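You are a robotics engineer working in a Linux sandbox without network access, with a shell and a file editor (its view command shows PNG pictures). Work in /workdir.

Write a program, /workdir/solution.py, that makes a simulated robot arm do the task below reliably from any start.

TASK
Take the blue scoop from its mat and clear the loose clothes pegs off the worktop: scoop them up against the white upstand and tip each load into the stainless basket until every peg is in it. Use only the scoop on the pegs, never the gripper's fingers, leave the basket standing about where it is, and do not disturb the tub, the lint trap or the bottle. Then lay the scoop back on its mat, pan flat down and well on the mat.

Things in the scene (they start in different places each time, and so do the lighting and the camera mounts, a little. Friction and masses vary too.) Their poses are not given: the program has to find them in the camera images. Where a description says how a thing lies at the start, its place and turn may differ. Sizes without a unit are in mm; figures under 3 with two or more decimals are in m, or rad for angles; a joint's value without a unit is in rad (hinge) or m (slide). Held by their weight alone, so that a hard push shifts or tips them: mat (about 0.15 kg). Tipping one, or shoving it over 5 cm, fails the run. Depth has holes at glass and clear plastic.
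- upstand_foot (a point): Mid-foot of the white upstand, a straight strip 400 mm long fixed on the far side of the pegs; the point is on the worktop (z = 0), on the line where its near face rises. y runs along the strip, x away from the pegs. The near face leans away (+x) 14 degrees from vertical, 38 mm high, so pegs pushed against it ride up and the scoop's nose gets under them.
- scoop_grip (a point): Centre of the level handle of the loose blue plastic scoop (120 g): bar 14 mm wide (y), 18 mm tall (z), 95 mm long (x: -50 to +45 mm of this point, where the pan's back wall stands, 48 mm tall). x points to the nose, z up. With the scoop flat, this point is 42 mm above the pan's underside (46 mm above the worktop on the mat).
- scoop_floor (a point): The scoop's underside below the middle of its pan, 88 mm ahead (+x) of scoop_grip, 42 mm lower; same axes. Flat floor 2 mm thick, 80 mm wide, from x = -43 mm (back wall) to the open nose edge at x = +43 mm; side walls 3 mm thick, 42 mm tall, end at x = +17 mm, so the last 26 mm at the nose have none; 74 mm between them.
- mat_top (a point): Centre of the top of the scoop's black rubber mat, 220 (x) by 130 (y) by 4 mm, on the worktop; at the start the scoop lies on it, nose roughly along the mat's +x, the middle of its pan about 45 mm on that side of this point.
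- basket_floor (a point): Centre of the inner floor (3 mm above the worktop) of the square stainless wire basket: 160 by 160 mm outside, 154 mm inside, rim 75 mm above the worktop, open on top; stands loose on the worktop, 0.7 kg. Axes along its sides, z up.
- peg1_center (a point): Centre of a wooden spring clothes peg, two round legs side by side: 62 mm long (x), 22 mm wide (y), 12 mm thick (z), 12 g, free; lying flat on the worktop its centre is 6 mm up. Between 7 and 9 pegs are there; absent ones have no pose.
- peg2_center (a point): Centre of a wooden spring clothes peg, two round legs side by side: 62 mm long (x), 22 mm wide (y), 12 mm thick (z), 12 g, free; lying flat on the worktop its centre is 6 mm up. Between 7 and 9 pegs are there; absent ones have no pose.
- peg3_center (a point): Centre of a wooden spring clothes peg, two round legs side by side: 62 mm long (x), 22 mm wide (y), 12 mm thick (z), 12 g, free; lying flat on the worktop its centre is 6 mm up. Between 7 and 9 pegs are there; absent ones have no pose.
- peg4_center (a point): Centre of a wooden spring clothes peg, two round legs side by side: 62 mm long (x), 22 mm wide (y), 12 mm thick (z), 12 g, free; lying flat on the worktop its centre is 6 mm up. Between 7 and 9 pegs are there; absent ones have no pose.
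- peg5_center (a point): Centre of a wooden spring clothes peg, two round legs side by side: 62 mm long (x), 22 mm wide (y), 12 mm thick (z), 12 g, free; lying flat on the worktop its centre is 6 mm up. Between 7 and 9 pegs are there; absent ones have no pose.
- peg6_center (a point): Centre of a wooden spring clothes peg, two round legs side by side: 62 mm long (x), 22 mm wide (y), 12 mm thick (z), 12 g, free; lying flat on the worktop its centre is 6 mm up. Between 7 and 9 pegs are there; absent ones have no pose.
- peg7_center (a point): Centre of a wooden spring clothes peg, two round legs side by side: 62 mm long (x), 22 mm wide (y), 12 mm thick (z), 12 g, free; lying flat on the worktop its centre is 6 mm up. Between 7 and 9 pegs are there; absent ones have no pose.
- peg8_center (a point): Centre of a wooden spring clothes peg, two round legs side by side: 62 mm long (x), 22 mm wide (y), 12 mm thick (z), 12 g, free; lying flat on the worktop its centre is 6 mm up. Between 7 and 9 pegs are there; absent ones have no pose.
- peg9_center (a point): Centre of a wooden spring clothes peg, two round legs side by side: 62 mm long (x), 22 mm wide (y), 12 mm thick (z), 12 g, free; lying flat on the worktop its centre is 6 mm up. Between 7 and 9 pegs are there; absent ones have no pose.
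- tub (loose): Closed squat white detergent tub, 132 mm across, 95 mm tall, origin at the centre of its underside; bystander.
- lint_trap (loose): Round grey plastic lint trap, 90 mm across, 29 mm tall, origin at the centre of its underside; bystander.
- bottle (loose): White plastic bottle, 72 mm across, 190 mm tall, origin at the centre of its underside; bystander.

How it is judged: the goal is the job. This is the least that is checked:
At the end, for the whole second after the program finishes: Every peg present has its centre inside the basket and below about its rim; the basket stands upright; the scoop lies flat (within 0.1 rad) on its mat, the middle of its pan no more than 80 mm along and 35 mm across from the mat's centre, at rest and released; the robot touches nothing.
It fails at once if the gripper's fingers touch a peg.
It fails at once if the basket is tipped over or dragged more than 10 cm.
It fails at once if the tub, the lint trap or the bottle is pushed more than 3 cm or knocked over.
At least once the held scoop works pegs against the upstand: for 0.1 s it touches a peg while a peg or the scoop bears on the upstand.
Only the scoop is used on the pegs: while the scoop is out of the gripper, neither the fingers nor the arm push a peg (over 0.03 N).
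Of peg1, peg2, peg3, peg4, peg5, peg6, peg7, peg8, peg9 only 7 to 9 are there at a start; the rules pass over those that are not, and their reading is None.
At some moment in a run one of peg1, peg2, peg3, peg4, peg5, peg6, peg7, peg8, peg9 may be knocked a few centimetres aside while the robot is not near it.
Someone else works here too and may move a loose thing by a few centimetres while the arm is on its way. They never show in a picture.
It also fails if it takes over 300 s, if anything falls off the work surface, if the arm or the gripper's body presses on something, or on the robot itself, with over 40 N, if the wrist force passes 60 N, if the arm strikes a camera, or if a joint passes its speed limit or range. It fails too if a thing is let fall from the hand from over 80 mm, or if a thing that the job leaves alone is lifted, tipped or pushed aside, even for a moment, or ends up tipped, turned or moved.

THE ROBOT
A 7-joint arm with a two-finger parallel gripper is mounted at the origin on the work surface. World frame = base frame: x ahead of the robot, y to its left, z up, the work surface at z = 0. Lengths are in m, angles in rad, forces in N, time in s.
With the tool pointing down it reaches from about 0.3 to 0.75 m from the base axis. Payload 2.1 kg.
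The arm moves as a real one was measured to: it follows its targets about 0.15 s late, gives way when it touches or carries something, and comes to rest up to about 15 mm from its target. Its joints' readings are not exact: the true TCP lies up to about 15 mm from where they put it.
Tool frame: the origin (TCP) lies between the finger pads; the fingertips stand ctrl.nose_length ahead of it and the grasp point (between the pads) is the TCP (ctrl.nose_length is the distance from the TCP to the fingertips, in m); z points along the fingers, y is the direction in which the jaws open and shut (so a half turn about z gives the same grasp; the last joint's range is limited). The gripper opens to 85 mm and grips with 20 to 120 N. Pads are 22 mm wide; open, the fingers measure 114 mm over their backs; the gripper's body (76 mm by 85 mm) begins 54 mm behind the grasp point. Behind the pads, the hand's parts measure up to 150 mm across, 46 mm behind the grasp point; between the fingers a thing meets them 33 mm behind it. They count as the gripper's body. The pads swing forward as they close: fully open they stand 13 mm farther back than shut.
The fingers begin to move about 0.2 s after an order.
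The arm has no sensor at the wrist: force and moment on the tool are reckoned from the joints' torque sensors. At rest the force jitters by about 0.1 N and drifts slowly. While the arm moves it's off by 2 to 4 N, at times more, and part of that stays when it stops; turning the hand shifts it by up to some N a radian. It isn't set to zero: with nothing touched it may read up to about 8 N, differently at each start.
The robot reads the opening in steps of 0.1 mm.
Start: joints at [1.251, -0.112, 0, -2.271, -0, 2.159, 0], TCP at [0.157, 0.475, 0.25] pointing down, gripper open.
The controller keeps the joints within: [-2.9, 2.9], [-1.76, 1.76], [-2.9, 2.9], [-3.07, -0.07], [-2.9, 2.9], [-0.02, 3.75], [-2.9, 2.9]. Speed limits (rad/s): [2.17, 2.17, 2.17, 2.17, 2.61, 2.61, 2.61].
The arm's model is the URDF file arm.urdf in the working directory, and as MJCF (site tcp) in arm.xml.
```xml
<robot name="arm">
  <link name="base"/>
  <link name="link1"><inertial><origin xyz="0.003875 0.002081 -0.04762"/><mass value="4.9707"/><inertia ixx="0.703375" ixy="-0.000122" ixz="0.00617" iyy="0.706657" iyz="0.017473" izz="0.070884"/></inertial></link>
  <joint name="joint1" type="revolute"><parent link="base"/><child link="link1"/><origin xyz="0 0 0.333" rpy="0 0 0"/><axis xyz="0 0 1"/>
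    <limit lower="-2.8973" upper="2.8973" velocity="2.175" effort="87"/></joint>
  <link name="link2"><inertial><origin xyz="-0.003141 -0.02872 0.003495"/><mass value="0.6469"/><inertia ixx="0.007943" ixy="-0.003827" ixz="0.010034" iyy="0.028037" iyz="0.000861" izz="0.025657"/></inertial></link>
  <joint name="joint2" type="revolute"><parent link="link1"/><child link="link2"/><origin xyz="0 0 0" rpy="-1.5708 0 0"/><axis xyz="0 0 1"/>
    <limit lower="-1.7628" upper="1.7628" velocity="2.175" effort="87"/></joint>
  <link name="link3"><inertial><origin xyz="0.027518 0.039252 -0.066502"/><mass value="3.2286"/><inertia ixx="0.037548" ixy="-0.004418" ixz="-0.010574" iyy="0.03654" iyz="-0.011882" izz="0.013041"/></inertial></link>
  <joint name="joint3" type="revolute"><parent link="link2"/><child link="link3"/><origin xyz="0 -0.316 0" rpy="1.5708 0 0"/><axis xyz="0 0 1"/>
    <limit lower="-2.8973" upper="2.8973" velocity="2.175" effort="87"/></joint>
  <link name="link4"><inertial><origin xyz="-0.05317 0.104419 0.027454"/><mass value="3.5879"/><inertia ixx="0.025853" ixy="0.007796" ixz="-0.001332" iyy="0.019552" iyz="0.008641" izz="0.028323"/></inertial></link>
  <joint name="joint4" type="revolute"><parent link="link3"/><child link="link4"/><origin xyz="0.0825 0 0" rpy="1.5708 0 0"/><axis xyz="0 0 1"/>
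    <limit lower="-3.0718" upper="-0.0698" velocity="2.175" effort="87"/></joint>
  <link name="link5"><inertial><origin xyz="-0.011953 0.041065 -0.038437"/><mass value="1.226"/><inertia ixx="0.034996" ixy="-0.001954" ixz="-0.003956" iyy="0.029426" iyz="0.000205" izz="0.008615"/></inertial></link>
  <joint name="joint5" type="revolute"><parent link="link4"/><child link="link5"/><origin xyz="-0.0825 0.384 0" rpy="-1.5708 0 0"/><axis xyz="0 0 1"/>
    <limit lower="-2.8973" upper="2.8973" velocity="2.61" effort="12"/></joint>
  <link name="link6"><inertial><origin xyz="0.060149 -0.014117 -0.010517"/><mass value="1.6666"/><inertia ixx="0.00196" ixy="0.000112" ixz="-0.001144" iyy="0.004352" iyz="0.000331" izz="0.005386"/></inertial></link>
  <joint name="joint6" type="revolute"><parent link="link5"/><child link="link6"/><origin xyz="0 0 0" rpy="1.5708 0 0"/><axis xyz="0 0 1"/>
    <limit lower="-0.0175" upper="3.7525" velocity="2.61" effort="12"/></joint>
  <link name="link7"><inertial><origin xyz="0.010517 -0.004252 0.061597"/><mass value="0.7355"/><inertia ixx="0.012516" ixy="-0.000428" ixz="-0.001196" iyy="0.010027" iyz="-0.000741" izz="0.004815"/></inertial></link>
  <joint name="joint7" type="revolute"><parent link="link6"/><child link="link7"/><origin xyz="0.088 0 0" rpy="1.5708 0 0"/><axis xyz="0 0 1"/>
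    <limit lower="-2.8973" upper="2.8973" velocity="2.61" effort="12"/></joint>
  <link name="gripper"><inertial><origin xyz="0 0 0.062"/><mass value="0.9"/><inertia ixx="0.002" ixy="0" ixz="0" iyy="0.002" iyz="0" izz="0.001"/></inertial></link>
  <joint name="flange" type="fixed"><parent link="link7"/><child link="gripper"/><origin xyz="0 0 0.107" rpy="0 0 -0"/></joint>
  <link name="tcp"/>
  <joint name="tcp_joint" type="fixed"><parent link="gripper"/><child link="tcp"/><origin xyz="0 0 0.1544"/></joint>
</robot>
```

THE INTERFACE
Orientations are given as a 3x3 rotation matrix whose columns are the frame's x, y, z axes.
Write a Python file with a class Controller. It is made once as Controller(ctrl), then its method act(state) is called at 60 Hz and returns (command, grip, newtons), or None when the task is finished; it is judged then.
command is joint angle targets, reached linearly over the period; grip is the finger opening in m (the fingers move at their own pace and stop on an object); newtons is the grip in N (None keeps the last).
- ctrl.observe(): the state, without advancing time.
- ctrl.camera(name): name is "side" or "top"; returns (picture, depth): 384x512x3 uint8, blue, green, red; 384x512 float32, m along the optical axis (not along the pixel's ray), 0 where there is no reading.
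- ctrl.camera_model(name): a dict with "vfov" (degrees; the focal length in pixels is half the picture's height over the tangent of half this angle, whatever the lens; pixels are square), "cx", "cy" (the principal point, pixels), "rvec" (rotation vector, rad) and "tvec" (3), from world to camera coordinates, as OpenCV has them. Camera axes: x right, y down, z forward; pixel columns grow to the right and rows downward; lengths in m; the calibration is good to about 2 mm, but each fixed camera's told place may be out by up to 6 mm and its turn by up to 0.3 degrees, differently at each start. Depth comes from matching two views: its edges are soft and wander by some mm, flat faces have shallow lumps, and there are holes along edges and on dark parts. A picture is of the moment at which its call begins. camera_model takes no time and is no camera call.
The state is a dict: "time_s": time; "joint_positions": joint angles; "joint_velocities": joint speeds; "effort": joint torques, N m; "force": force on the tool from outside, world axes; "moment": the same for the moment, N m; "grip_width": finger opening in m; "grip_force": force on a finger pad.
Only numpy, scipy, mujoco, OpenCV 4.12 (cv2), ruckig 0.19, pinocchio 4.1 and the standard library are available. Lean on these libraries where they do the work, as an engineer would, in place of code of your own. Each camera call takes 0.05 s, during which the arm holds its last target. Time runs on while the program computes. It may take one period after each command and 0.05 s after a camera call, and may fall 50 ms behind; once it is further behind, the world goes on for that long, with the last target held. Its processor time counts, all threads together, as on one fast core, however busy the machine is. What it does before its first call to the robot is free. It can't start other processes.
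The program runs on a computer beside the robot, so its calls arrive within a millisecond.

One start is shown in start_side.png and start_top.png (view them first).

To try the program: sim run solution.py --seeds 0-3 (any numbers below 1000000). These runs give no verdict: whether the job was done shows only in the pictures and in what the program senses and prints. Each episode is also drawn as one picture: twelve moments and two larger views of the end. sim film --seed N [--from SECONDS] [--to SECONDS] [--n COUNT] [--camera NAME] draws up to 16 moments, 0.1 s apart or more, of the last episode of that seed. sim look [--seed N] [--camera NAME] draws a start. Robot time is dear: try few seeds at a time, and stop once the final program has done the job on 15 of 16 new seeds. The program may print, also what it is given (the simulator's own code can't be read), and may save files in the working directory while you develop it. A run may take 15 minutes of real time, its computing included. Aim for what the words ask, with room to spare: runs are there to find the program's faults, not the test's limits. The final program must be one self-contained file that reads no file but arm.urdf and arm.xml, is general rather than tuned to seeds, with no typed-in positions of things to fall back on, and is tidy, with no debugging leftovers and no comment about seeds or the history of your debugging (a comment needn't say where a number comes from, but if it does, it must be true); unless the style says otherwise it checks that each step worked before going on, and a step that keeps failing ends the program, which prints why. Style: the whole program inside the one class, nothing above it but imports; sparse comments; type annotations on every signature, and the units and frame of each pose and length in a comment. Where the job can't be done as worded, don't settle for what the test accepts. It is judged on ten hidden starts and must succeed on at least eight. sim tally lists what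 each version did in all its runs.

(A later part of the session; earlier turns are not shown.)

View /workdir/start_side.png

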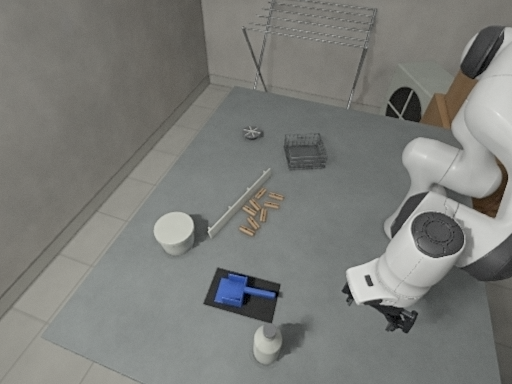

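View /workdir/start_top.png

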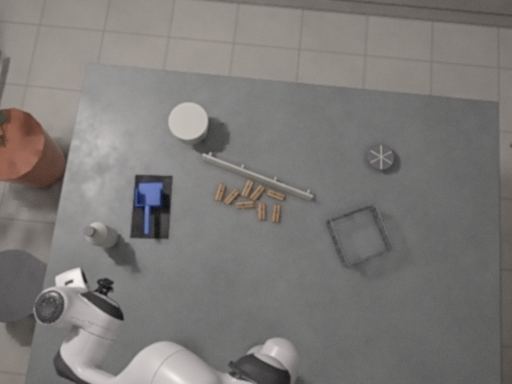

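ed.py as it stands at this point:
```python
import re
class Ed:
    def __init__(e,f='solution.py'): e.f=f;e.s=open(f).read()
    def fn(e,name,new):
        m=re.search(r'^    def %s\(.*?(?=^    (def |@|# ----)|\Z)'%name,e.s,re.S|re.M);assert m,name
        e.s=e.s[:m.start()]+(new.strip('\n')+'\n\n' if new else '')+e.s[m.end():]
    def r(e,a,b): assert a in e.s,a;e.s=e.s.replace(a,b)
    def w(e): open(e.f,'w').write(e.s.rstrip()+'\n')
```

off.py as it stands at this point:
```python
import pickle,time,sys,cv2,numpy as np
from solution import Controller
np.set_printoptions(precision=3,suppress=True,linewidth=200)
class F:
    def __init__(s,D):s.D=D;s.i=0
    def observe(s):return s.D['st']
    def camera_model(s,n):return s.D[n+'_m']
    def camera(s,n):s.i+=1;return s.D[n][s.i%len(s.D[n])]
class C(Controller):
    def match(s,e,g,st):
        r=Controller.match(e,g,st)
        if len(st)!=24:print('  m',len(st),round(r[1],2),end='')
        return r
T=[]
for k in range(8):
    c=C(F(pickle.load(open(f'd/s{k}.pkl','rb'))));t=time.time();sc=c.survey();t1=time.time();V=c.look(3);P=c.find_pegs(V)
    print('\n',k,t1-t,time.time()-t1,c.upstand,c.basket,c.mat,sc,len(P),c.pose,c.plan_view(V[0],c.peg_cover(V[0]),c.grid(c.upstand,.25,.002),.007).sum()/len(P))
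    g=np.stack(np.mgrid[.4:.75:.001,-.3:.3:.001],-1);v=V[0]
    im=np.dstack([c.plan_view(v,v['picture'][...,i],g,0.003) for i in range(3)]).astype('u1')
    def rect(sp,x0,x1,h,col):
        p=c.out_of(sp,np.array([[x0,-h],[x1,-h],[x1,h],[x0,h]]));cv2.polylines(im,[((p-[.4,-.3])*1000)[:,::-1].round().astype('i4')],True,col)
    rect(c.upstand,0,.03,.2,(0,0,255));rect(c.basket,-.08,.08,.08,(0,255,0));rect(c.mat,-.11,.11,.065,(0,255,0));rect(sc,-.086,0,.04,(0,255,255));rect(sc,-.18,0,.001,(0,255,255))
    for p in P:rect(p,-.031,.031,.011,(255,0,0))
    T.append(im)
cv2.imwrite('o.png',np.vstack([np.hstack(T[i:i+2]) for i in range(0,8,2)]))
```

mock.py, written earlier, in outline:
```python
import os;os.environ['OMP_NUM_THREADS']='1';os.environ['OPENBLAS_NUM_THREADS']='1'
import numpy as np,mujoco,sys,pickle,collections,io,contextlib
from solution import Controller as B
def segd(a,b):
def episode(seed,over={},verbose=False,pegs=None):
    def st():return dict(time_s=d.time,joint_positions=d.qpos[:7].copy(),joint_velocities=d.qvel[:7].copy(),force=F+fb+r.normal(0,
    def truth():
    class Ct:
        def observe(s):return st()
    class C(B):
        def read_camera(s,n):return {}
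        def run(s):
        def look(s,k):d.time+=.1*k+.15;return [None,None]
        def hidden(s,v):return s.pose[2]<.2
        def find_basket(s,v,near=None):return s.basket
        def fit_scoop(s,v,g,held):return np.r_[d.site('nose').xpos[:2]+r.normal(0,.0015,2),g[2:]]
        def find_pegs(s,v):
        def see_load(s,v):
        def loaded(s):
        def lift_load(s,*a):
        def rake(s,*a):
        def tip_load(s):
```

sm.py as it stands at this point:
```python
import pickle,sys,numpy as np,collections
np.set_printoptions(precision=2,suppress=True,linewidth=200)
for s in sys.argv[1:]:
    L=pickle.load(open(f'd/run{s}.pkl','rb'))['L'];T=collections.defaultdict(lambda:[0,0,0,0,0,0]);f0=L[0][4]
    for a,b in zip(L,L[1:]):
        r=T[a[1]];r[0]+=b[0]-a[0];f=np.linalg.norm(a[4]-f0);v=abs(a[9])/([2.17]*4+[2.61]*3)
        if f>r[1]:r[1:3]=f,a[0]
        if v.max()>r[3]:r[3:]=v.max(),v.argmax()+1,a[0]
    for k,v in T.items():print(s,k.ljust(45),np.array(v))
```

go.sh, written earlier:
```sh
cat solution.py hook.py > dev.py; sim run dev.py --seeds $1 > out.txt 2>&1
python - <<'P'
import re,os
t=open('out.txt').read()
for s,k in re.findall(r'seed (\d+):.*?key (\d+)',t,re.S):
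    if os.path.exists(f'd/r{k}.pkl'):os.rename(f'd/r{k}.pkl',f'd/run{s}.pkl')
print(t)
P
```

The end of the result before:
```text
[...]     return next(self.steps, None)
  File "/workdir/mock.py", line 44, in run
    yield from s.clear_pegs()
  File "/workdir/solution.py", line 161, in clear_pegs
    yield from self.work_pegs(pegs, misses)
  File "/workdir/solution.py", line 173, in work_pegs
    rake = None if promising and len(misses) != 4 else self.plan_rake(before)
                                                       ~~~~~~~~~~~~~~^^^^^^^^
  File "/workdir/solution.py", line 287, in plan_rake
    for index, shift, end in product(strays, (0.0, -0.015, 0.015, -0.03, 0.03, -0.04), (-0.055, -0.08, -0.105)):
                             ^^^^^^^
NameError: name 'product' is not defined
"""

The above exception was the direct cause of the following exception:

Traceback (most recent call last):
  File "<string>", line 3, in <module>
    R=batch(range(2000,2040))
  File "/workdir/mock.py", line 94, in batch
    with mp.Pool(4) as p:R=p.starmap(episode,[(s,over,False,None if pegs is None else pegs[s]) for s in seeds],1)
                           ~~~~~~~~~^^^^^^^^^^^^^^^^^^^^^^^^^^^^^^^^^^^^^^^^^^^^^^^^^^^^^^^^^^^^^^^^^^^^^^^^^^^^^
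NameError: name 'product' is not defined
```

```bash
cd /workdir; python - <<'E'
from ed import *
e=Ed()
e.r('from typing','from itertools import product\nfrom typing')
a=e.s.index('        while len(spots) < 9:')
e.s=e.s[:a]+'''
        def fit(index: int, measure: int, margin: int, least: float) -> bool:
            """Fits one peg to the cover that the others, widened by a margin (cells), leave; least is the score needed."""
            others = cv2.dilate(np.delete(drawn, index, axis=0).max(axis=0), np.ones((2 * margin + 1,) * 2))
            spot, score = self.match(cover[..., measure] * (1 - others), grid, stencils)
            if score > least:
                spots[index:index + 1], drawn[index] = [spot], self.paint(grid, spot, shape)
            return score > least

        while len(spots) < 9 and fit(len(spots), 0, 0, 0.42):
            pass
        for index in 2 * list(range(len(spots))):
            fit(index, 0, 0, 0.42)
        # A peg on edge or in shadow shows by its colour alone.
        while len(spots) < 9 and fit(len(spots), 1, 2, 0.27 if spots else 0.15):
            pass
        return spots
'''
e.w()
E
python off.py | grep -v ' m ' | cut -c115-150; python -c "
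from mock import *
R=batch(range(2000,2040))
R=batch(range(1000,1012))
R=batch(range(8),pegs=[[[-.05,.23,0]],[[-.12,-.24,1]],[[-.012,-.21,1.57]],[[-.04,.2,0]],[[-.2,.1,0]],[[-.1,.25,.3]],[[-.15,.27,2]],[[-.06,.22,1]]])"
```

```text
288 0.225] 7 [0.198 0.598 0.207 1.25
  0.387 -0.144] 9 [0.198 0.598 0.207
0.253 2.833] 9 [0.198 0.598 0.207 1.
6 2.912] 9 [0.198 0.598 0.207 1.251 
  0.342 -0.085] 7 [0.198 0.598 0.207
.246 -0.296] 9 [0.198 0.598 0.207 1.
 -0.437 -0.213] 8 [0.198 0.598 0.207
5 -0.265  1.818] 7 [0.198 0.598 0.20
{} {'jam': 0.17, 'strokes': 5.28, 'empty': 0.12, 'spill': 0.0, 'rake': 0.9, 'left': 0.0, 'fail': 0.0, 't': 130.24} tmax 187 F 22 v 1.36
{} {'jam': 0.0, 'strokes': 4.58, 'empty': 0.0, 'spill': 0.0, 'left': 0.0, 'fail': 0.0, 't': 107.96} tmax 152 F 19 v 1.37
{} {'rake': 0.62, 'jam': 0.0, 'strokes': 0.75, 'empty': 0.0, 'spill': 0.0, 'left': 0.25, 'fail': 0.25, 't': 36.19} tmax 50 F 11 v 1.38
   FAIL 1 Stopped: 1 left where the scoop cannot get at them 1 pegs [[-120, -240, 57]] spill 0
   FAIL 5 Stopped: 1 left where the scoop cannot get at them 1 pegs [[-100, 250, 17]] spill 0
```

```bash
cd /workdir; bash go.sh 42 | grep -v -E 'loaded True|key|turn|aside'; python sm.py 42 | grep rake; awk 'length>120{print FILENAME": "FNR": "length}' solution.py; sed -n 1,470p solution.py
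```

```text
seed 42: ran (137.64 s, 3.69 s of it while the program computed)
  peaks (forces smoothed over 0.04 s; joint_speed as a share of its limit): {'wrist_N': 18.3, 'joint_speed': 0.58}; upsets: ['peg4 knocked at 36.6 s']
  printed:
    0.0 basket [ 0.488 -0.254  1.35 ]
    0.0 mat [0.456 0.414 0.18 ]
    0.0 scoop [0.384 0.397 3.453]
    6.8 scoop [0.383 0.397 3.445]
    9.5 sight [-0.002  0.001  0.     0.     0.     0.   ] shift [0. 0. 0.]
    12.8 pegs 8 [[-89, 106, 16], [-40, -14, 159], [-32, -69, 106], [-87, -53, 166], [-91, 12, 84], [-77, 67, 9], [-38, 24, 174], [-20, 93, 106]]
    21.0 sight [-0.011  0.002  0.     0.     0.     0.   ] shift [ 0.     0.    -0.002]
    22.3 stroke [-0.138  0.094] 0.0
    28.9   push gap 0.005
    31.0   push gap 0.005
    43.0 pegs 7 [[-32, -69, 106], [-87, -55, 166], [-30, -19, 174], [-36, 24, 1], [-78, -14, 91], [-45, 160, 39], [-3, 139, 91]]
    43.0 stroke [-0.091  0.16 ] 0.0
    51.0   push gap -0.001
    63.1 pegs 6 [[-32, -69, 106], [-87, -55, 166], [-30, -19, 174], [-36, 24, 1], [-78, -14, 91], [-23, 137, 91]]
    63.1 stroke [-0.053  0.138] 0.0
    70.5   push gap -0.001
    82.6 pegs 5 [[-32, -69, 106], [-87, -55, 166], [-32, -19, 174], [-36, 24, 1], [-78, -14, 91]]
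    82.6 stroke [-0.108  0.038] 0.0
    90.5   push gap -0.001
    102.2 pegs 4 [[-35, -63, 106], [-87, -55, 166], [-53, -19, 1], [-15, -45, 69]]
    102.2 stroke [-0.136 -0.026] 0.0
    110.3   push gap 0.013
    112.2   push gap 0.014
    124.0 pegs 2 [[-64, -100, 129], [-11, -77, 91]]
    Giving up on the pegs: 2 left where the scoop cannot get at them
    128.9 sight [ 0.001 -0.005  0.     0.     0.     0.   ] shift [-0.011  0.002 -0.002]
    128.9 mat [0.456 0.41  0.18 ]
    135.1 scoop [0.533 0.421 0.173]
    135.1 mat [0.456 0.414 0.18 ]
    The scoop is back on its mat.
    135.1 END pegs 2 pan on mat [ 0.034 -0.006]
seed 42 drawn, picture: /workdir/pics/film_35_42.png
1 run

solution.py: 449: 121
solution.py: 626: 122
solution.py: 647: 122
solution.py: 937: 123
from collections import deque
from itertools import product
from typing import Any, Generator

import cv2
import mujoco
import numpy as np
import ruckig
from scipy.interpolate import CubicSpline
from scipy.optimize import least_squares
from scipy.spatial import KDTree
from scipy.spatial.distance import cdist
from scipy.spatial.transform import Rotation
from scipy.special import expit


class Controller:
    """Scoops clothes pegs against an upstand and tips them into a basket.

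    Units are m, rad, N and s throughout; the frame is the world's unless another is named.
    A "pose" is [x, y, z, yaw, pitch, roll] of the nose frame in the world, pitch > 0 being nose down.
    The nose frame has the scoop's axes and its origin under the middle of the nose edge.
    A "spot" is [x, y, yaw] of a thing on the worktop, in the world.
    """

    DT = 1 / 60  # s
    # Scoop floor, side walls, back wall and handle as (low corner, high corner): m, nose frame.
    SCOOP = np.array([
        [[-0.086, -0.040, 0.0], [0.0, 0.040, 0.002]],
        [[-0.086, 0.037, 0.0], [-0.026, 0.040, 0.042]],
        [[-0.086, -0.040, 0.0], [-0.026, -0.037, 0.042]],
        [[-0.088, -0.040, 0.0], [-0.085, 0.040, 0.048]],
        [[-0.181, -0.007, 0.033], [-0.086, 0.007, 0.051]],
    ])
    FINGERS = np.array([[-0.160, -0.035, 0.015], [-0.102, 0.035, 0.080]])  # box, m, nose frame
    GRIP = np.array([-0.131, 0.0, 0.042])  # m, nose frame
    LEVEL_GRIP = np.diag([1.0, -1.0, -1.0])  # the nose frame's axes in the tool frame
    MAT_TOP = 0.004  # m, world z
    OPEN = 0.075  # m between the pads
    SQUEEZE = 120.0  # N
    TRAVEL_Z = 0.145  # m, world z of the nose between upstand, basket and mat
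    CLEAR_Z = 0.26  # m, world z of the nose at which the hand clears the bottle
    PUSH_PITCH, CARRY_PITCH, TIP_PITCH, RAKE_PITCH = 0.10, -0.30, 0.85, 0.80  # rad
    PRESS, PUSH_LIMIT = 4.0, 15.0  # N on the worktop, N against the upstand
    GRIP_STIFFNESS = 2500.0  # N/m, upward at the nose
    JOINT_SPEED = 1.3  # rad/s
    DEADLINE = 255.0  # s, no new stroke after this
    # The arm's response: stiffness and damping per joint, then at the TCP (3 linear, 3 angular); SI units.
    STIFFNESS = np.diag([40.0, 30, 50, 25, 35, 25, 10]), np.diag([400.0] * 3 + [15.0] * 3)
    DAMPING = np.diag([6.7, 5.5, 6.2, 5.3, 5.3, 3.5, 1.7]), np.diag([24.0] * 3 + [1.8] * 3)
    FRICTION = np.array([0.4, 0.85, 0.4, 0.6, 1.0, 1.1, 0.3])  # N m

    def __init__(self, ctrl: Any) -> None:
        self.ctrl = ctrl
        cv2.setNumThreads(1)
        self.model = mujoco.MjModel.from_xml_path("arm.xml")
        self.data = mujoco.MjData(self.model)
        self.state = ctrl.observe()
        self.force = self.state["force"]  # N, world axes, smoothed
        self.cameras = {name: self.read_camera(name) for name in ("top", "side")}
        self.q = self.state["joint_positions"].copy()  # rad, joint reference
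        self.trail = deque([self.q] * 5, maxlen=5)  # rad, recent references: the arm answers this late
        self.bias = np.zeros(7)  # N m, integral term
        self.press = 0.0  # N, commanded downward at the nose
        self.opening = self.OPEN
        self.nose_axes = self.LEVEL_GRIP
        self.shift = np.zeros(3)  # m, world: place as seen minus place by the joint readings
        self.pose = self.measured_pose()
        self.upstand = self.basket = self.mat = np.zeros(3)  # spots
        self.clutter = np.zeros((0, 3))  # m, world points on the bystanders
        self.steps = self.run()

    def act(self, state: dict) -> tuple[np.ndarray, float, float] | None:
        self.state = state
        self.force = 0.6 * self.force + 0.4 * state["force"]
        try:
            return next(self.steps, None)
        except RuntimeError as error:
            print(f"Stopped: {error}")
            return None

    # ---- The job ----

    def run(self) -> Generator:
        scoop = self.survey()
        yield from self.take_scoop(scoop)
        try:
            yield from self.clear_pegs()
        except RuntimeError as error:
            print(f"Giving up on the pegs: {error}")
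        if not self.holding():
            raise RuntimeError("there is no scoop in the gripper to put back")
        yield from self.return_scoop()

    def survey(self) -> np.ndarray:
        """Squares the cameras with the worktop and each other, finds the things, returns the scoop's spot."""
        for view in self.look(4):
            self.level_camera(view)
        views = self.look(4)
        self.upstand = self.find_upstand(views)
        self.align_cameras(views)
        views = self.look(4)
        self.upstand = self.find_upstand(views)
        basket, mat, scoop = self.find_basket(views), self.find_mat(views), self.find_scoop(views)
        for name, spot in (("basket", basket), ("mat", mat), ("scoop", scoop)):
            if spot is None:
                raise RuntimeError(f"cannot find the {name}")
        self.basket, self.mat, self.clutter = basket, mat, self.find_clutter(views[0])
        return scoop

    def take_scoop(self, spot: np.ndarray) -> Generator:
        fresh = False  # whether the spot comes from a look just before this approach
        for _ in range(5):
            yield from self.move(self.raised(), *(self.grasp_pose(spot, z) for z in (self.CLEAR_Z, 0.08)))
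            yield from self.hold(0.15)
            seen = self.find_scoop(self.look(2))
            if seen is None and not fresh:
                spot, fresh = (yield from self.uncover_scoop(spot)), True
                continue
            spot, fresh = spot if seen is None else seen, False
            descent = [self.grasp_pose(spot, z) for z in (0.06, self.MAT_TOP)]
            if not (yield from self.move(*descent, pace=0.2, guard=10.0)):
                continue
            yield from self.hold(0.4)
            seen = self.fit_scoop(self.look(1), self.pose_at(spot, self.MAT_TOP), held=True)
            if seen is not None and np.linalg.norm(seen[:2] - spot[:2]) > 0.012:
                spot = seen[[0, 1, 3]]
                continue
            yield from self.set_jaws(0.0)
            if self.holding():
                yield from self.move(self.raised(), pace=0.7)
                return
            yield from self.set_jaws(self.OPEN)
        yield from self.move(self.raised())
        raise RuntimeError("cannot grasp the scoop")

    def uncover_scoop(self, spot: np.ndarray) -> Generator:
        """Moves the arm clear of a spot and returns the spot at which the scoop then shows."""
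        yield from self.stand_aside(spot)
        seen = self.find_scoop(self.look(3))
        if seen is None:
            raise RuntimeError("cannot see the scoop lying on its mat")
        return seen

    def set_jaws(self, opening: float) -> Generator:
        """Brings the pads gently to an opening (m)."""
        for self.opening in np.linspace(self.state["grip_width"], opening, 50):
            yield self.servo(self.pose, gain=0.0)
        yield from self.hold(0.5, gain=0.0)

    def clear_pegs(self) -> Generator:
        pegs = yield from self.inspect()
        yield from self.calibrate(pegs)
        misses = []  # m, upstand y of the passes since the last one that lifted a peg
        while len(pegs):
            if self.state["time_s"] > self.DEADLINE:
                raise RuntimeError(f"out of time with {len(pegs)} left on the worktop")
            if len(misses) >= 8:
                raise RuntimeError(f"eight passes in a row came up empty, {len(pegs)} left on the worktop")
            if not self.holding():
                raise RuntimeError("the scoop has left the gripper")
            yield from self.work_pegs(pegs, misses)
            pegs = yield from self.inspect()
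            if not len(pegs):
                pegs = yield from self.confirm_clear()
        print("No peg is left on the worktop or in the scoop.")

    def work_pegs(self, pegs: np.ndarray, misses: list[float]) -> Generator:
        """Scoops and tips one load, or rakes a peg out of a place where the flat scoop has no room."""
        before = pegs[self.into(self.upstand, pegs[:, :2])[:, 0] < 0.012]
        if not len(before):
            raise RuntimeError(f"{len(pegs)} left behind the upstand")
        start, promising = self.plan_stroke(before, misses)
        rake = None if promising and len(misses) != 4 else self.plan_rake(before)
        if rake is not None:
            misses.append(self.into(self.upstand, rake[0][:2])[1])
            yield from self.rake(*rake)
        elif start is not None:
            misses.append(self.into(self.upstand, start[:2])[1])
            yield from self.stroke(start)
            if self.loaded():
                misses.clear()
                yield from self.tip_load()
        else:
            raise RuntimeError(f"{len(pegs)} left where the scoop cannot get at them")

    def confirm_clear(self) -> Generator:
        """Checks pan and worktop with the arm away from the basket; returns the spots of any pegs left."""
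        for _ in range(3):
            over_mat = self.roomy(self.pose_at(self.resting_spot(), self.CLEAR_Z, self.CARRY_PITCH))
            yield from self.move(self.raised(), over_mat)
            yield from self.hold(0.1)
            if not self.loaded():
                return (yield from self.inspect())
            if self.state["time_s"] > self.DEADLINE:
                break
            yield from self.tip_load()
        raise RuntimeError("a peg is stuck in the scoop")

    def inspect(self) -> Generator:
        """Returns the spots of the pegs on the worktop."""
        views = self.look(3)
        if self.hidden(views[0]):
            yield from self.stand_aside(self.upstand)
            views = self.look(3)
        self.track_basket(views)
        return self.find_pegs(views)

    def track_basket(self, views: list[dict]) -> bool:
        seen = self.find_basket(views, self.basket)
        if seen is not None:
            self.basket = seen
        return seen is not None

    def stand_aside(self, spot: np.ndarray, pace: float = 1.0) -> Generator:
        """Swings the arm out of the top camera's view of a spot."""
        there, here = np.arctan2(spot[1], spot[0]), np.arctan2(self.pose[1], self.pose[0])
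        bearing = there + np.copysign(0.8, here - there)
        aside = np.array([0.58 * np.cos(bearing), 0.58 * np.sin(bearing), bearing])  # spot
        yield from self.move(self.raised(), self.pose_at(aside, self.CLEAR_Z, -0.1), pace=pace)
        yield from self.hold(0.1)

    def calibrate(self, pegs: np.ndarray) -> Generator:
        """Ties the joint readings to the worktop by touch and to the cameras by sighting the scoop."""
        if not len(pegs):
            raise RuntimeError("cannot find any pegs")
        back = self.into(self.upstand, pegs[:, :2])[:, 0].min() - 0.06  # m, upstand frame
        spots = [self.lane_spot(back, y) for y in (0.0, 0.04, -0.04, 0.08, -0.08)]
        from_mat = [(abs(self.into(self.mat, spot[:2])) - [0.15, 0.105]).max() for spot in spots]  # m
        room = [min(self.clearance(spot, 0.18), gap, 0.05) for spot, gap in zip(spots, from_mat)]  # m
        if not (yield from self.lower_to(spots[np.argmax(room)], 0.03)):
            raise RuntimeError("something is in the way in front of the pegs")
        touch, _ = yield from self.touch_down()
        self.rebase(np.array([0.0, 0.0, -touch]))
        yield from self.move(self.varied(z=0.008))
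        yield from self.hold(0.3)
        if not self.sight_scoop(self.look(3)):
            raise RuntimeError("cannot see the scoop in the gripper")
        yield from self.move(self.varied(z=0.1))

    def sight_scoop(self, views: list[dict]) -> bool:
        """Corrects the believed place of the held scoop to where the cameras show it, if they do."""
        felt = self.measured_pose()
        seen = self.fit_scoop(views, felt, held=True)
        if seen is not None:
            self.rebase(seen[:3] - felt[:3])
        return seen is not None

    def turn_in_grip(self, turn: np.ndarray) -> None:
        """Corrects the believed lie of the scoop by a rotation vector (rad, nose frame) about the grip."""
        self.nose_axes = self.nose_axes @ Rotation.from_rotvec(turn).as_matrix()
        pose = self.pose_of(self.q)
        pose[3] = self.pose[3] + self.wrap(pose[3] - self.pose[3])
        self.pose = pose

    def rebase(self, offset: np.ndarray) -> None:
        """Corrects the believed place of the scoop by an offset (m, world) without moving it."""
        self.shift += offset
        self.pose[:3] += offset

    def plan_stroke(self, pegs: np.ndarray, misses: list[float]) -> tuple[np.ndarray | None, bool]:
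        """The starting spot in the best open lane, if any meets a peg, and whether it takes one in whole."""
        centres = self.into(self.upstand, pegs[:, :2])  # m, upstand frame, as are all lengths below
        half_x, half_y = self.peg_reach(pegs, self.upstand[2])
        lanes = np.arange(-0.17, 0.171, 0.002)[:, None]
        off = abs(centres[:, 1] - lanes)
        inside = expit((0.037 - off - half_y) / 0.003)
        struck = 1 - inside - expit((off - half_y - 0.040) / 0.003)
        # A peg struck by a side wall jams or is shoved aside, which is worst towards the upstand's ends.
        outward = np.maximum(centres[:, 1] * np.sign(centres[:, 1] - lanes), 0)
        score = (inside - (0.6 + (outward / 0.12) ** 2) * struck).sum(axis=1) + 3 * inside.max(axis=1)
        score -= np.exp(-((lanes - misses) / 0.004) ** 2).sum(axis=1)
        rear = np.where(off - half_y < 0.052, centres[:, 0] - half_x, 0.0).min(axis=1)
        for lane in np.argsort(-score):
            if off[lane].min() > 0.03:
                continue
            track = [self.lane_spot(x, lanes[lane, 0]) for x in np.linspace(rear[lane] - 0.018, 0, 4)]
            if min(self.clearance(spot, 0.18) for spot in track) > 0.012 and self.reaches(track[0], self.PUSH_PITCH):
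                return track[0], inside[lane].max() > 0.5
        return None, False

    def plan_rake(self, pegs: np.ndarray) -> tuple[np.ndarray, float] | None:
        """A starting spot and run (m) that shove the outermost possible peg before the upstand's middle."""
        from_middle = np.linalg.norm(pegs[:, :2] - self.lane_spot(-0.06, 0.0)[:2], axis=1)  # m
        strays = [index for index in np.argsort(-from_middle) if from_middle[index] > 0.05]
        corners = np.array([[0.012, 0.04], [0.012, -0.04], [-0.065, 0.04], [-0.065, -0.04]])  # m, nose's spot frame
        # Shifts of the line off the peg, and places for its end, are m along the upstand's x.
        for index, shift, end in product(strays, (0.0, -0.015, 0.015, -0.03, 0.03, -0.04), (-0.055, -0.08, -0.105)):
            through = self.advanced(np.r_[pegs[index, :2], self.upstand[2]], shift)[:2]  # m, world
            run = self.lane_spot(end, 0.0)[:2] - through  # m, world
            line = np.r_[through, np.arctan2(run[1], run[0])]
            centres = self.into(line, pegs[:, :2])  # m, line's frame
            half_x, half_y = self.peg_reach(pegs, line[2])
            back = centres[index, 0] - half_x[index] - 0.018  # m, line's frame
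            if np.any((abs(centres[:, 0] - back) < half_x + 0.008) & (abs(centres[:, 1]) < half_y + 0.043)):
                continue
            length = np.linalg.norm(run) - back - 0.02
            track = [self.advanced(line, back + x) for x in np.linspace(0, length, 12)]
            swept = self.into(self.upstand, np.vstack([self.out_of(spot, corners) for spot in track]))
            if np.any((swept[:, 0] > -0.006) & (abs(swept[:, 1]) < 0.22)):
                continue
            if min(self.clearance(spot, 0.07) for spot in track) > 0.008 and self.reaches(track[0], self.RAKE_PITCH):
                return track[0], length
        return None

    @staticmethod
    def peg_reach(pegs: np.ndarray, yaw: float) -> tuple[np.ndarray, np.ndarray]:
        """How far (m) each peg reaches from its centre along and across a world heading."""
        along, across = abs(np.cos(pegs[:, 2] - yaw)), abs(np.sin(pegs[:, 2] - yaw))
        return 0.025 * along + 0.005 * across + 0.006, 0.025 * across + 0.005 * along + 0.006

    def reaches(self, spot: np.ndarray, pitch: float) -> bool:
        """Whether the arm can bring the nose from here down to a spot."""
        over, down = (self.roomy(self.pose_at(spot, z, pitch)) for z in (self.pose[2], 0.0))
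        return self.joint_path(np.vstack([np.linspace(self.pose, over, 6), down])) is not None

    def lane_spot(self, x: float, y: float) -> np.ndarray:
        """The spot that faces the upstand at x, y (m, upstand frame)."""
        return np.r_[self.out_of(self.upstand, np.array([x, y])), self.upstand[2]]

    def clearance(self, spot: np.ndarray, length: float) -> float:
        """The room (m) that basket and bystanders leave round a pan-wide strip of a length (m) behind a spot."""
        strip = self.out_of(spot, np.mgrid[-length:0:13j, -0.04:0.04:5j].reshape(2, -1).T)  # m, world
        from_basket = abs(self.into(self.basket, strip)).max(axis=1).min() - 0.08
        return cdist(strip, self.clutter[:, :2]).min(initial=from_basket)

    def lower_to(self, spot: np.ndarray, z: float, pitch: float = PUSH_PITCH) -> Generator:
        """Brings the nose over a spot and down to a world z (m); returns False if it meets something."""
        poses = [self.roomy(self.pose_at(spot, height, pitch)) for height in (self.pose[2], z)]
        return (yield from self.move(*poses, guard=14.0))

    def touch_down(self) -> Generator:
        """Lowers the scoop until it bears; returns the nose's world z (m) at first touch and the free-air force (N)."""
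        yield from self.hold(0.25)
        heights, readings = [], []
        for _ in range(200):
            yield self.servo(self.varied(z=self.pose[2] - 0.015 * self.DT))
            z = self.measured_pose()[2]
            heights.append(z)
            readings.append(self.force)
            in_air = [force for height, force in zip(heights, readings) if height > z + 0.003]
            free = np.median(in_air[-30:] or readings[:10], axis=0)
            bearing = self.force[2] - free[2]
            if bearing > (3.0 if z - self.pose[2] > 0.002 else 7.0):
                return z + bearing / self.GRIP_STIFFNESS, free
        raise RuntimeError("the scoop meets no surface")

    def stroke(self, start: np.ndarray) -> Generator:
        """Slides the nose from a spot to the upstand and lifts what it has got under."""
        if not (yield from self.lower_to(start, 0.014)):
            yield from self.move(self.raised())
            return
        touch, free = yield from self.touch_down()
        # The handle creeps round between the pads, which shows in the height at which the nose touches.
        self.turn_in_grip(np.array([0.0, np.clip(-0.7 * touch / self.GRIP[0], -0.025, 0.025), 0.0]))
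        if touch > 0.007:  # m: the scoop has come down on a peg
            yield from self.move(self.raised())
            return
        yield from self.slide(0.0, free)
        if (yield from self.push(free)) > 0.003:
            yield from self.slide(-0.012, free)
            yield from self.push(free)
        yield from self.slide(-0.001, free)
        yield from self.lift_load()

    def push(self, free: np.ndarray) -> Generator:
        """Drives the nose at the upstand until it is stopped; returns the gap (m) left to the foot."""
        ahead = np.array([np.cos(self.upstand[2]), np.sin(self.upstand[2])])
        speed = 0.0  # m/s
        for _ in range(900):
            force, nose = self.force - free, self.measured_pose()
            gap, lag = -self.into(self.upstand, nose[:2])[0], (self.pose - nose)[:2] @ ahead
            resistance = -force[:2] @ ahead
            if resistance > (7.0 if gap < 0.003 and lag > 0.004 else self.PUSH_LIMIT) or gap < -0.012 or lag > 0.035:
                break
            speed = min(np.clip(2 * gap, 0.025, 0.06), speed + 0.2 * self.DT, 0.03 if resistance > 7.0 else 1.0)
            spot = self.advanced(self.pose[[0, 1, 3]], speed * self.DT)
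            pose = self.roomy(self.pose_at(spot, self.pose[2], self.PUSH_PITCH))
            yield self.servo(pose, 2.5 if resistance < 5.0 else 0.0, force[2])
        return gap

    def slide(self, distance: float, free: np.ndarray) -> Generator:
        """Slides the nose along its lane to a distance (m, ahead) from where it stands."""
        spot = self.pose[[0, 1, 3]]
        spot = self.advanced(spot, self.into(spot, self.measured_pose()[:2])[0] + distance)
        for pose in self.trajectory((self.roomy(self.pose_at(spot, self.pose[2], self.PUSH_PITCH)),), 0.7):
            yield self.servo(pose, 0.0, self.force[2] - free[2])

    def rake(self, start: np.ndarray, length: float) -> Generator:
        """Shoves a peg a length (m) from a spot with the scoop stood steeply, so that it needs little room."""
        if (yield from self.lower_to(start, 0.03, self.RAKE_PITCH)):
            _, free = yield from self.touch_down()
            goal = self.pose_at(self.advanced(start, length), self.pose[2], self.RAKE_PITCH)
            for pose in self.trajectory((goal,), 0.17):
                force = self.force - free
                if np.linalg.norm(force[:2]) > self.PUSH_LIMIT:
                    break
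                yield self.servo(pose, bearing=force[2])
        yield from self.move(self.varied(z=self.TRAVEL_Z), pace=0.7)
        yield from self.hold(0.1)

    def lift_load(self) -> Generator:
        """Tilts the pan back and draws it away while low, so that no peg is carried over the upstand."""
        spot = self.pose[[0, 1, 3]]
        # Each step is m ahead, m of world z, and pitch.
        way = ((0.0, 0.016, -0.08), (-0.035, 0.032, -0.2), (-0.04, self.TRAVEL_Z, self.CARRY_PITCH))
        poses = [self.roomy(self.pose_at(self.advanced(spot, x), z, pitch)) for x, z, pitch in way]
        yield from self.move(*poses, pace=0.5)
        yield from self.hold(0.1)

    def tip_load(self) -> Generator:
        for _ in range(3):
            yaw = self.tipping_yaw()
            arrival, level = self.tipping_poses(yaw)[:2]
            yield from self.move(self.halfway(arrival), arrival, level, pace=0.7)
            yield from self.hold(0.2)
            if not self.track_basket(self.look(3)):
                yield from self.stand_aside(self.basket, pace=0.6)
                if not self.track_basket(self.look(3)):
                    raise RuntimeError("the basket is no longer where it stood")
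                level = self.tipping_poses(yaw)[1]
                yield from self.move(np.r_[level[:2], self.CLEAR_Z, level[3:]], level, pace=0.6)
            poured = yield from self.move(*self.tipping_poses(yaw)[1:], pace=0.6, guard=9.0)
            if poured:
                yield from self.hold(0.25)
            yield from self.move(self.varied(z=0.125), pace=0.7)
            yield from self.hold(0.1)
            if poured:
                return
        raise RuntimeError("the scoop keeps meeting something over the basket")

    def tipping_poses(self, yaw: float) -> list[np.ndarray]:
        """The poses from arriving over the basket to pouring with the nose just under its rim."""
        spot = self.advanced(np.r_[self.basket[:2], yaw], -0.026)
        # Each step is m of world z, and pitch.
        way = ((self.TRAVEL_Z, self.CARRY_PITCH), (0.11, -0.05), (0.08, 0.35), (0.064, self.TIP_PITCH))
        return [self.pose_at(spot, z, pitch) for z, pitch in way]

    def tipping_yaw(self) -> float:
        """The heading over the basket that suits the arm best and keeps the hand from tall things."""
        best, least = None, np.inf
        tall = self.clutter[self.clutter[:, 2] > 0.11, :2]  # m, world
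        spine = np.c_[np.linspace(-0.18, 0.04, 6), np.zeros(6)]  # m, nose's spot frame
        for yaw in self.basket[2] + np.arange(16) * np.pi / 8:
            if abs(self.wrap(yaw - self.pose[3])) > 2.0:
                continue
            way = self.tipping_poses(yaw)
            middle, leaving = self.halfway(way[0]), np.r_[way[-1][:2], self.TRAVEL_Z, way[-1][3:]]
            poses = np.vstack([np.linspace(self.pose, middle, 4)[1:], np.linspace(middle, way[0], 4)[1:3], way, leaving])
            joints = self.joint_path(poses)
            if joints is None:
                continue
            swept = np.vstack([self.out_of(pose[[0, 1, 3]], spine) for pose in poses])  # m, world
            clearance = cdist(swept, tall).min(initial=0.12)  # m
            strain = abs(joints[2:, 3] - np.clip(joints[2:, 3], -2.85, -1.2)).max()
            strain += max(0.0, abs(joints[:, 6]).max() - 2.2)
            cost = abs(np.diff(joints, axis=0)).max(axis=1).sum() + 6 * strain - 60 * clearance
            if cost < least:
                best, least = yaw, cost
        if best is None:
            raise RuntimeError("the basket is out of reach")
        return best

    def return_scoop(self) -> Generator:
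        for attempt in range(2):
            yield from self.lay_down()
            views = self.look(2)
            spot = self.find_scoop(views)
            if spot is None:
                spot = yield from self.uncover_scoop(self.mat)
```

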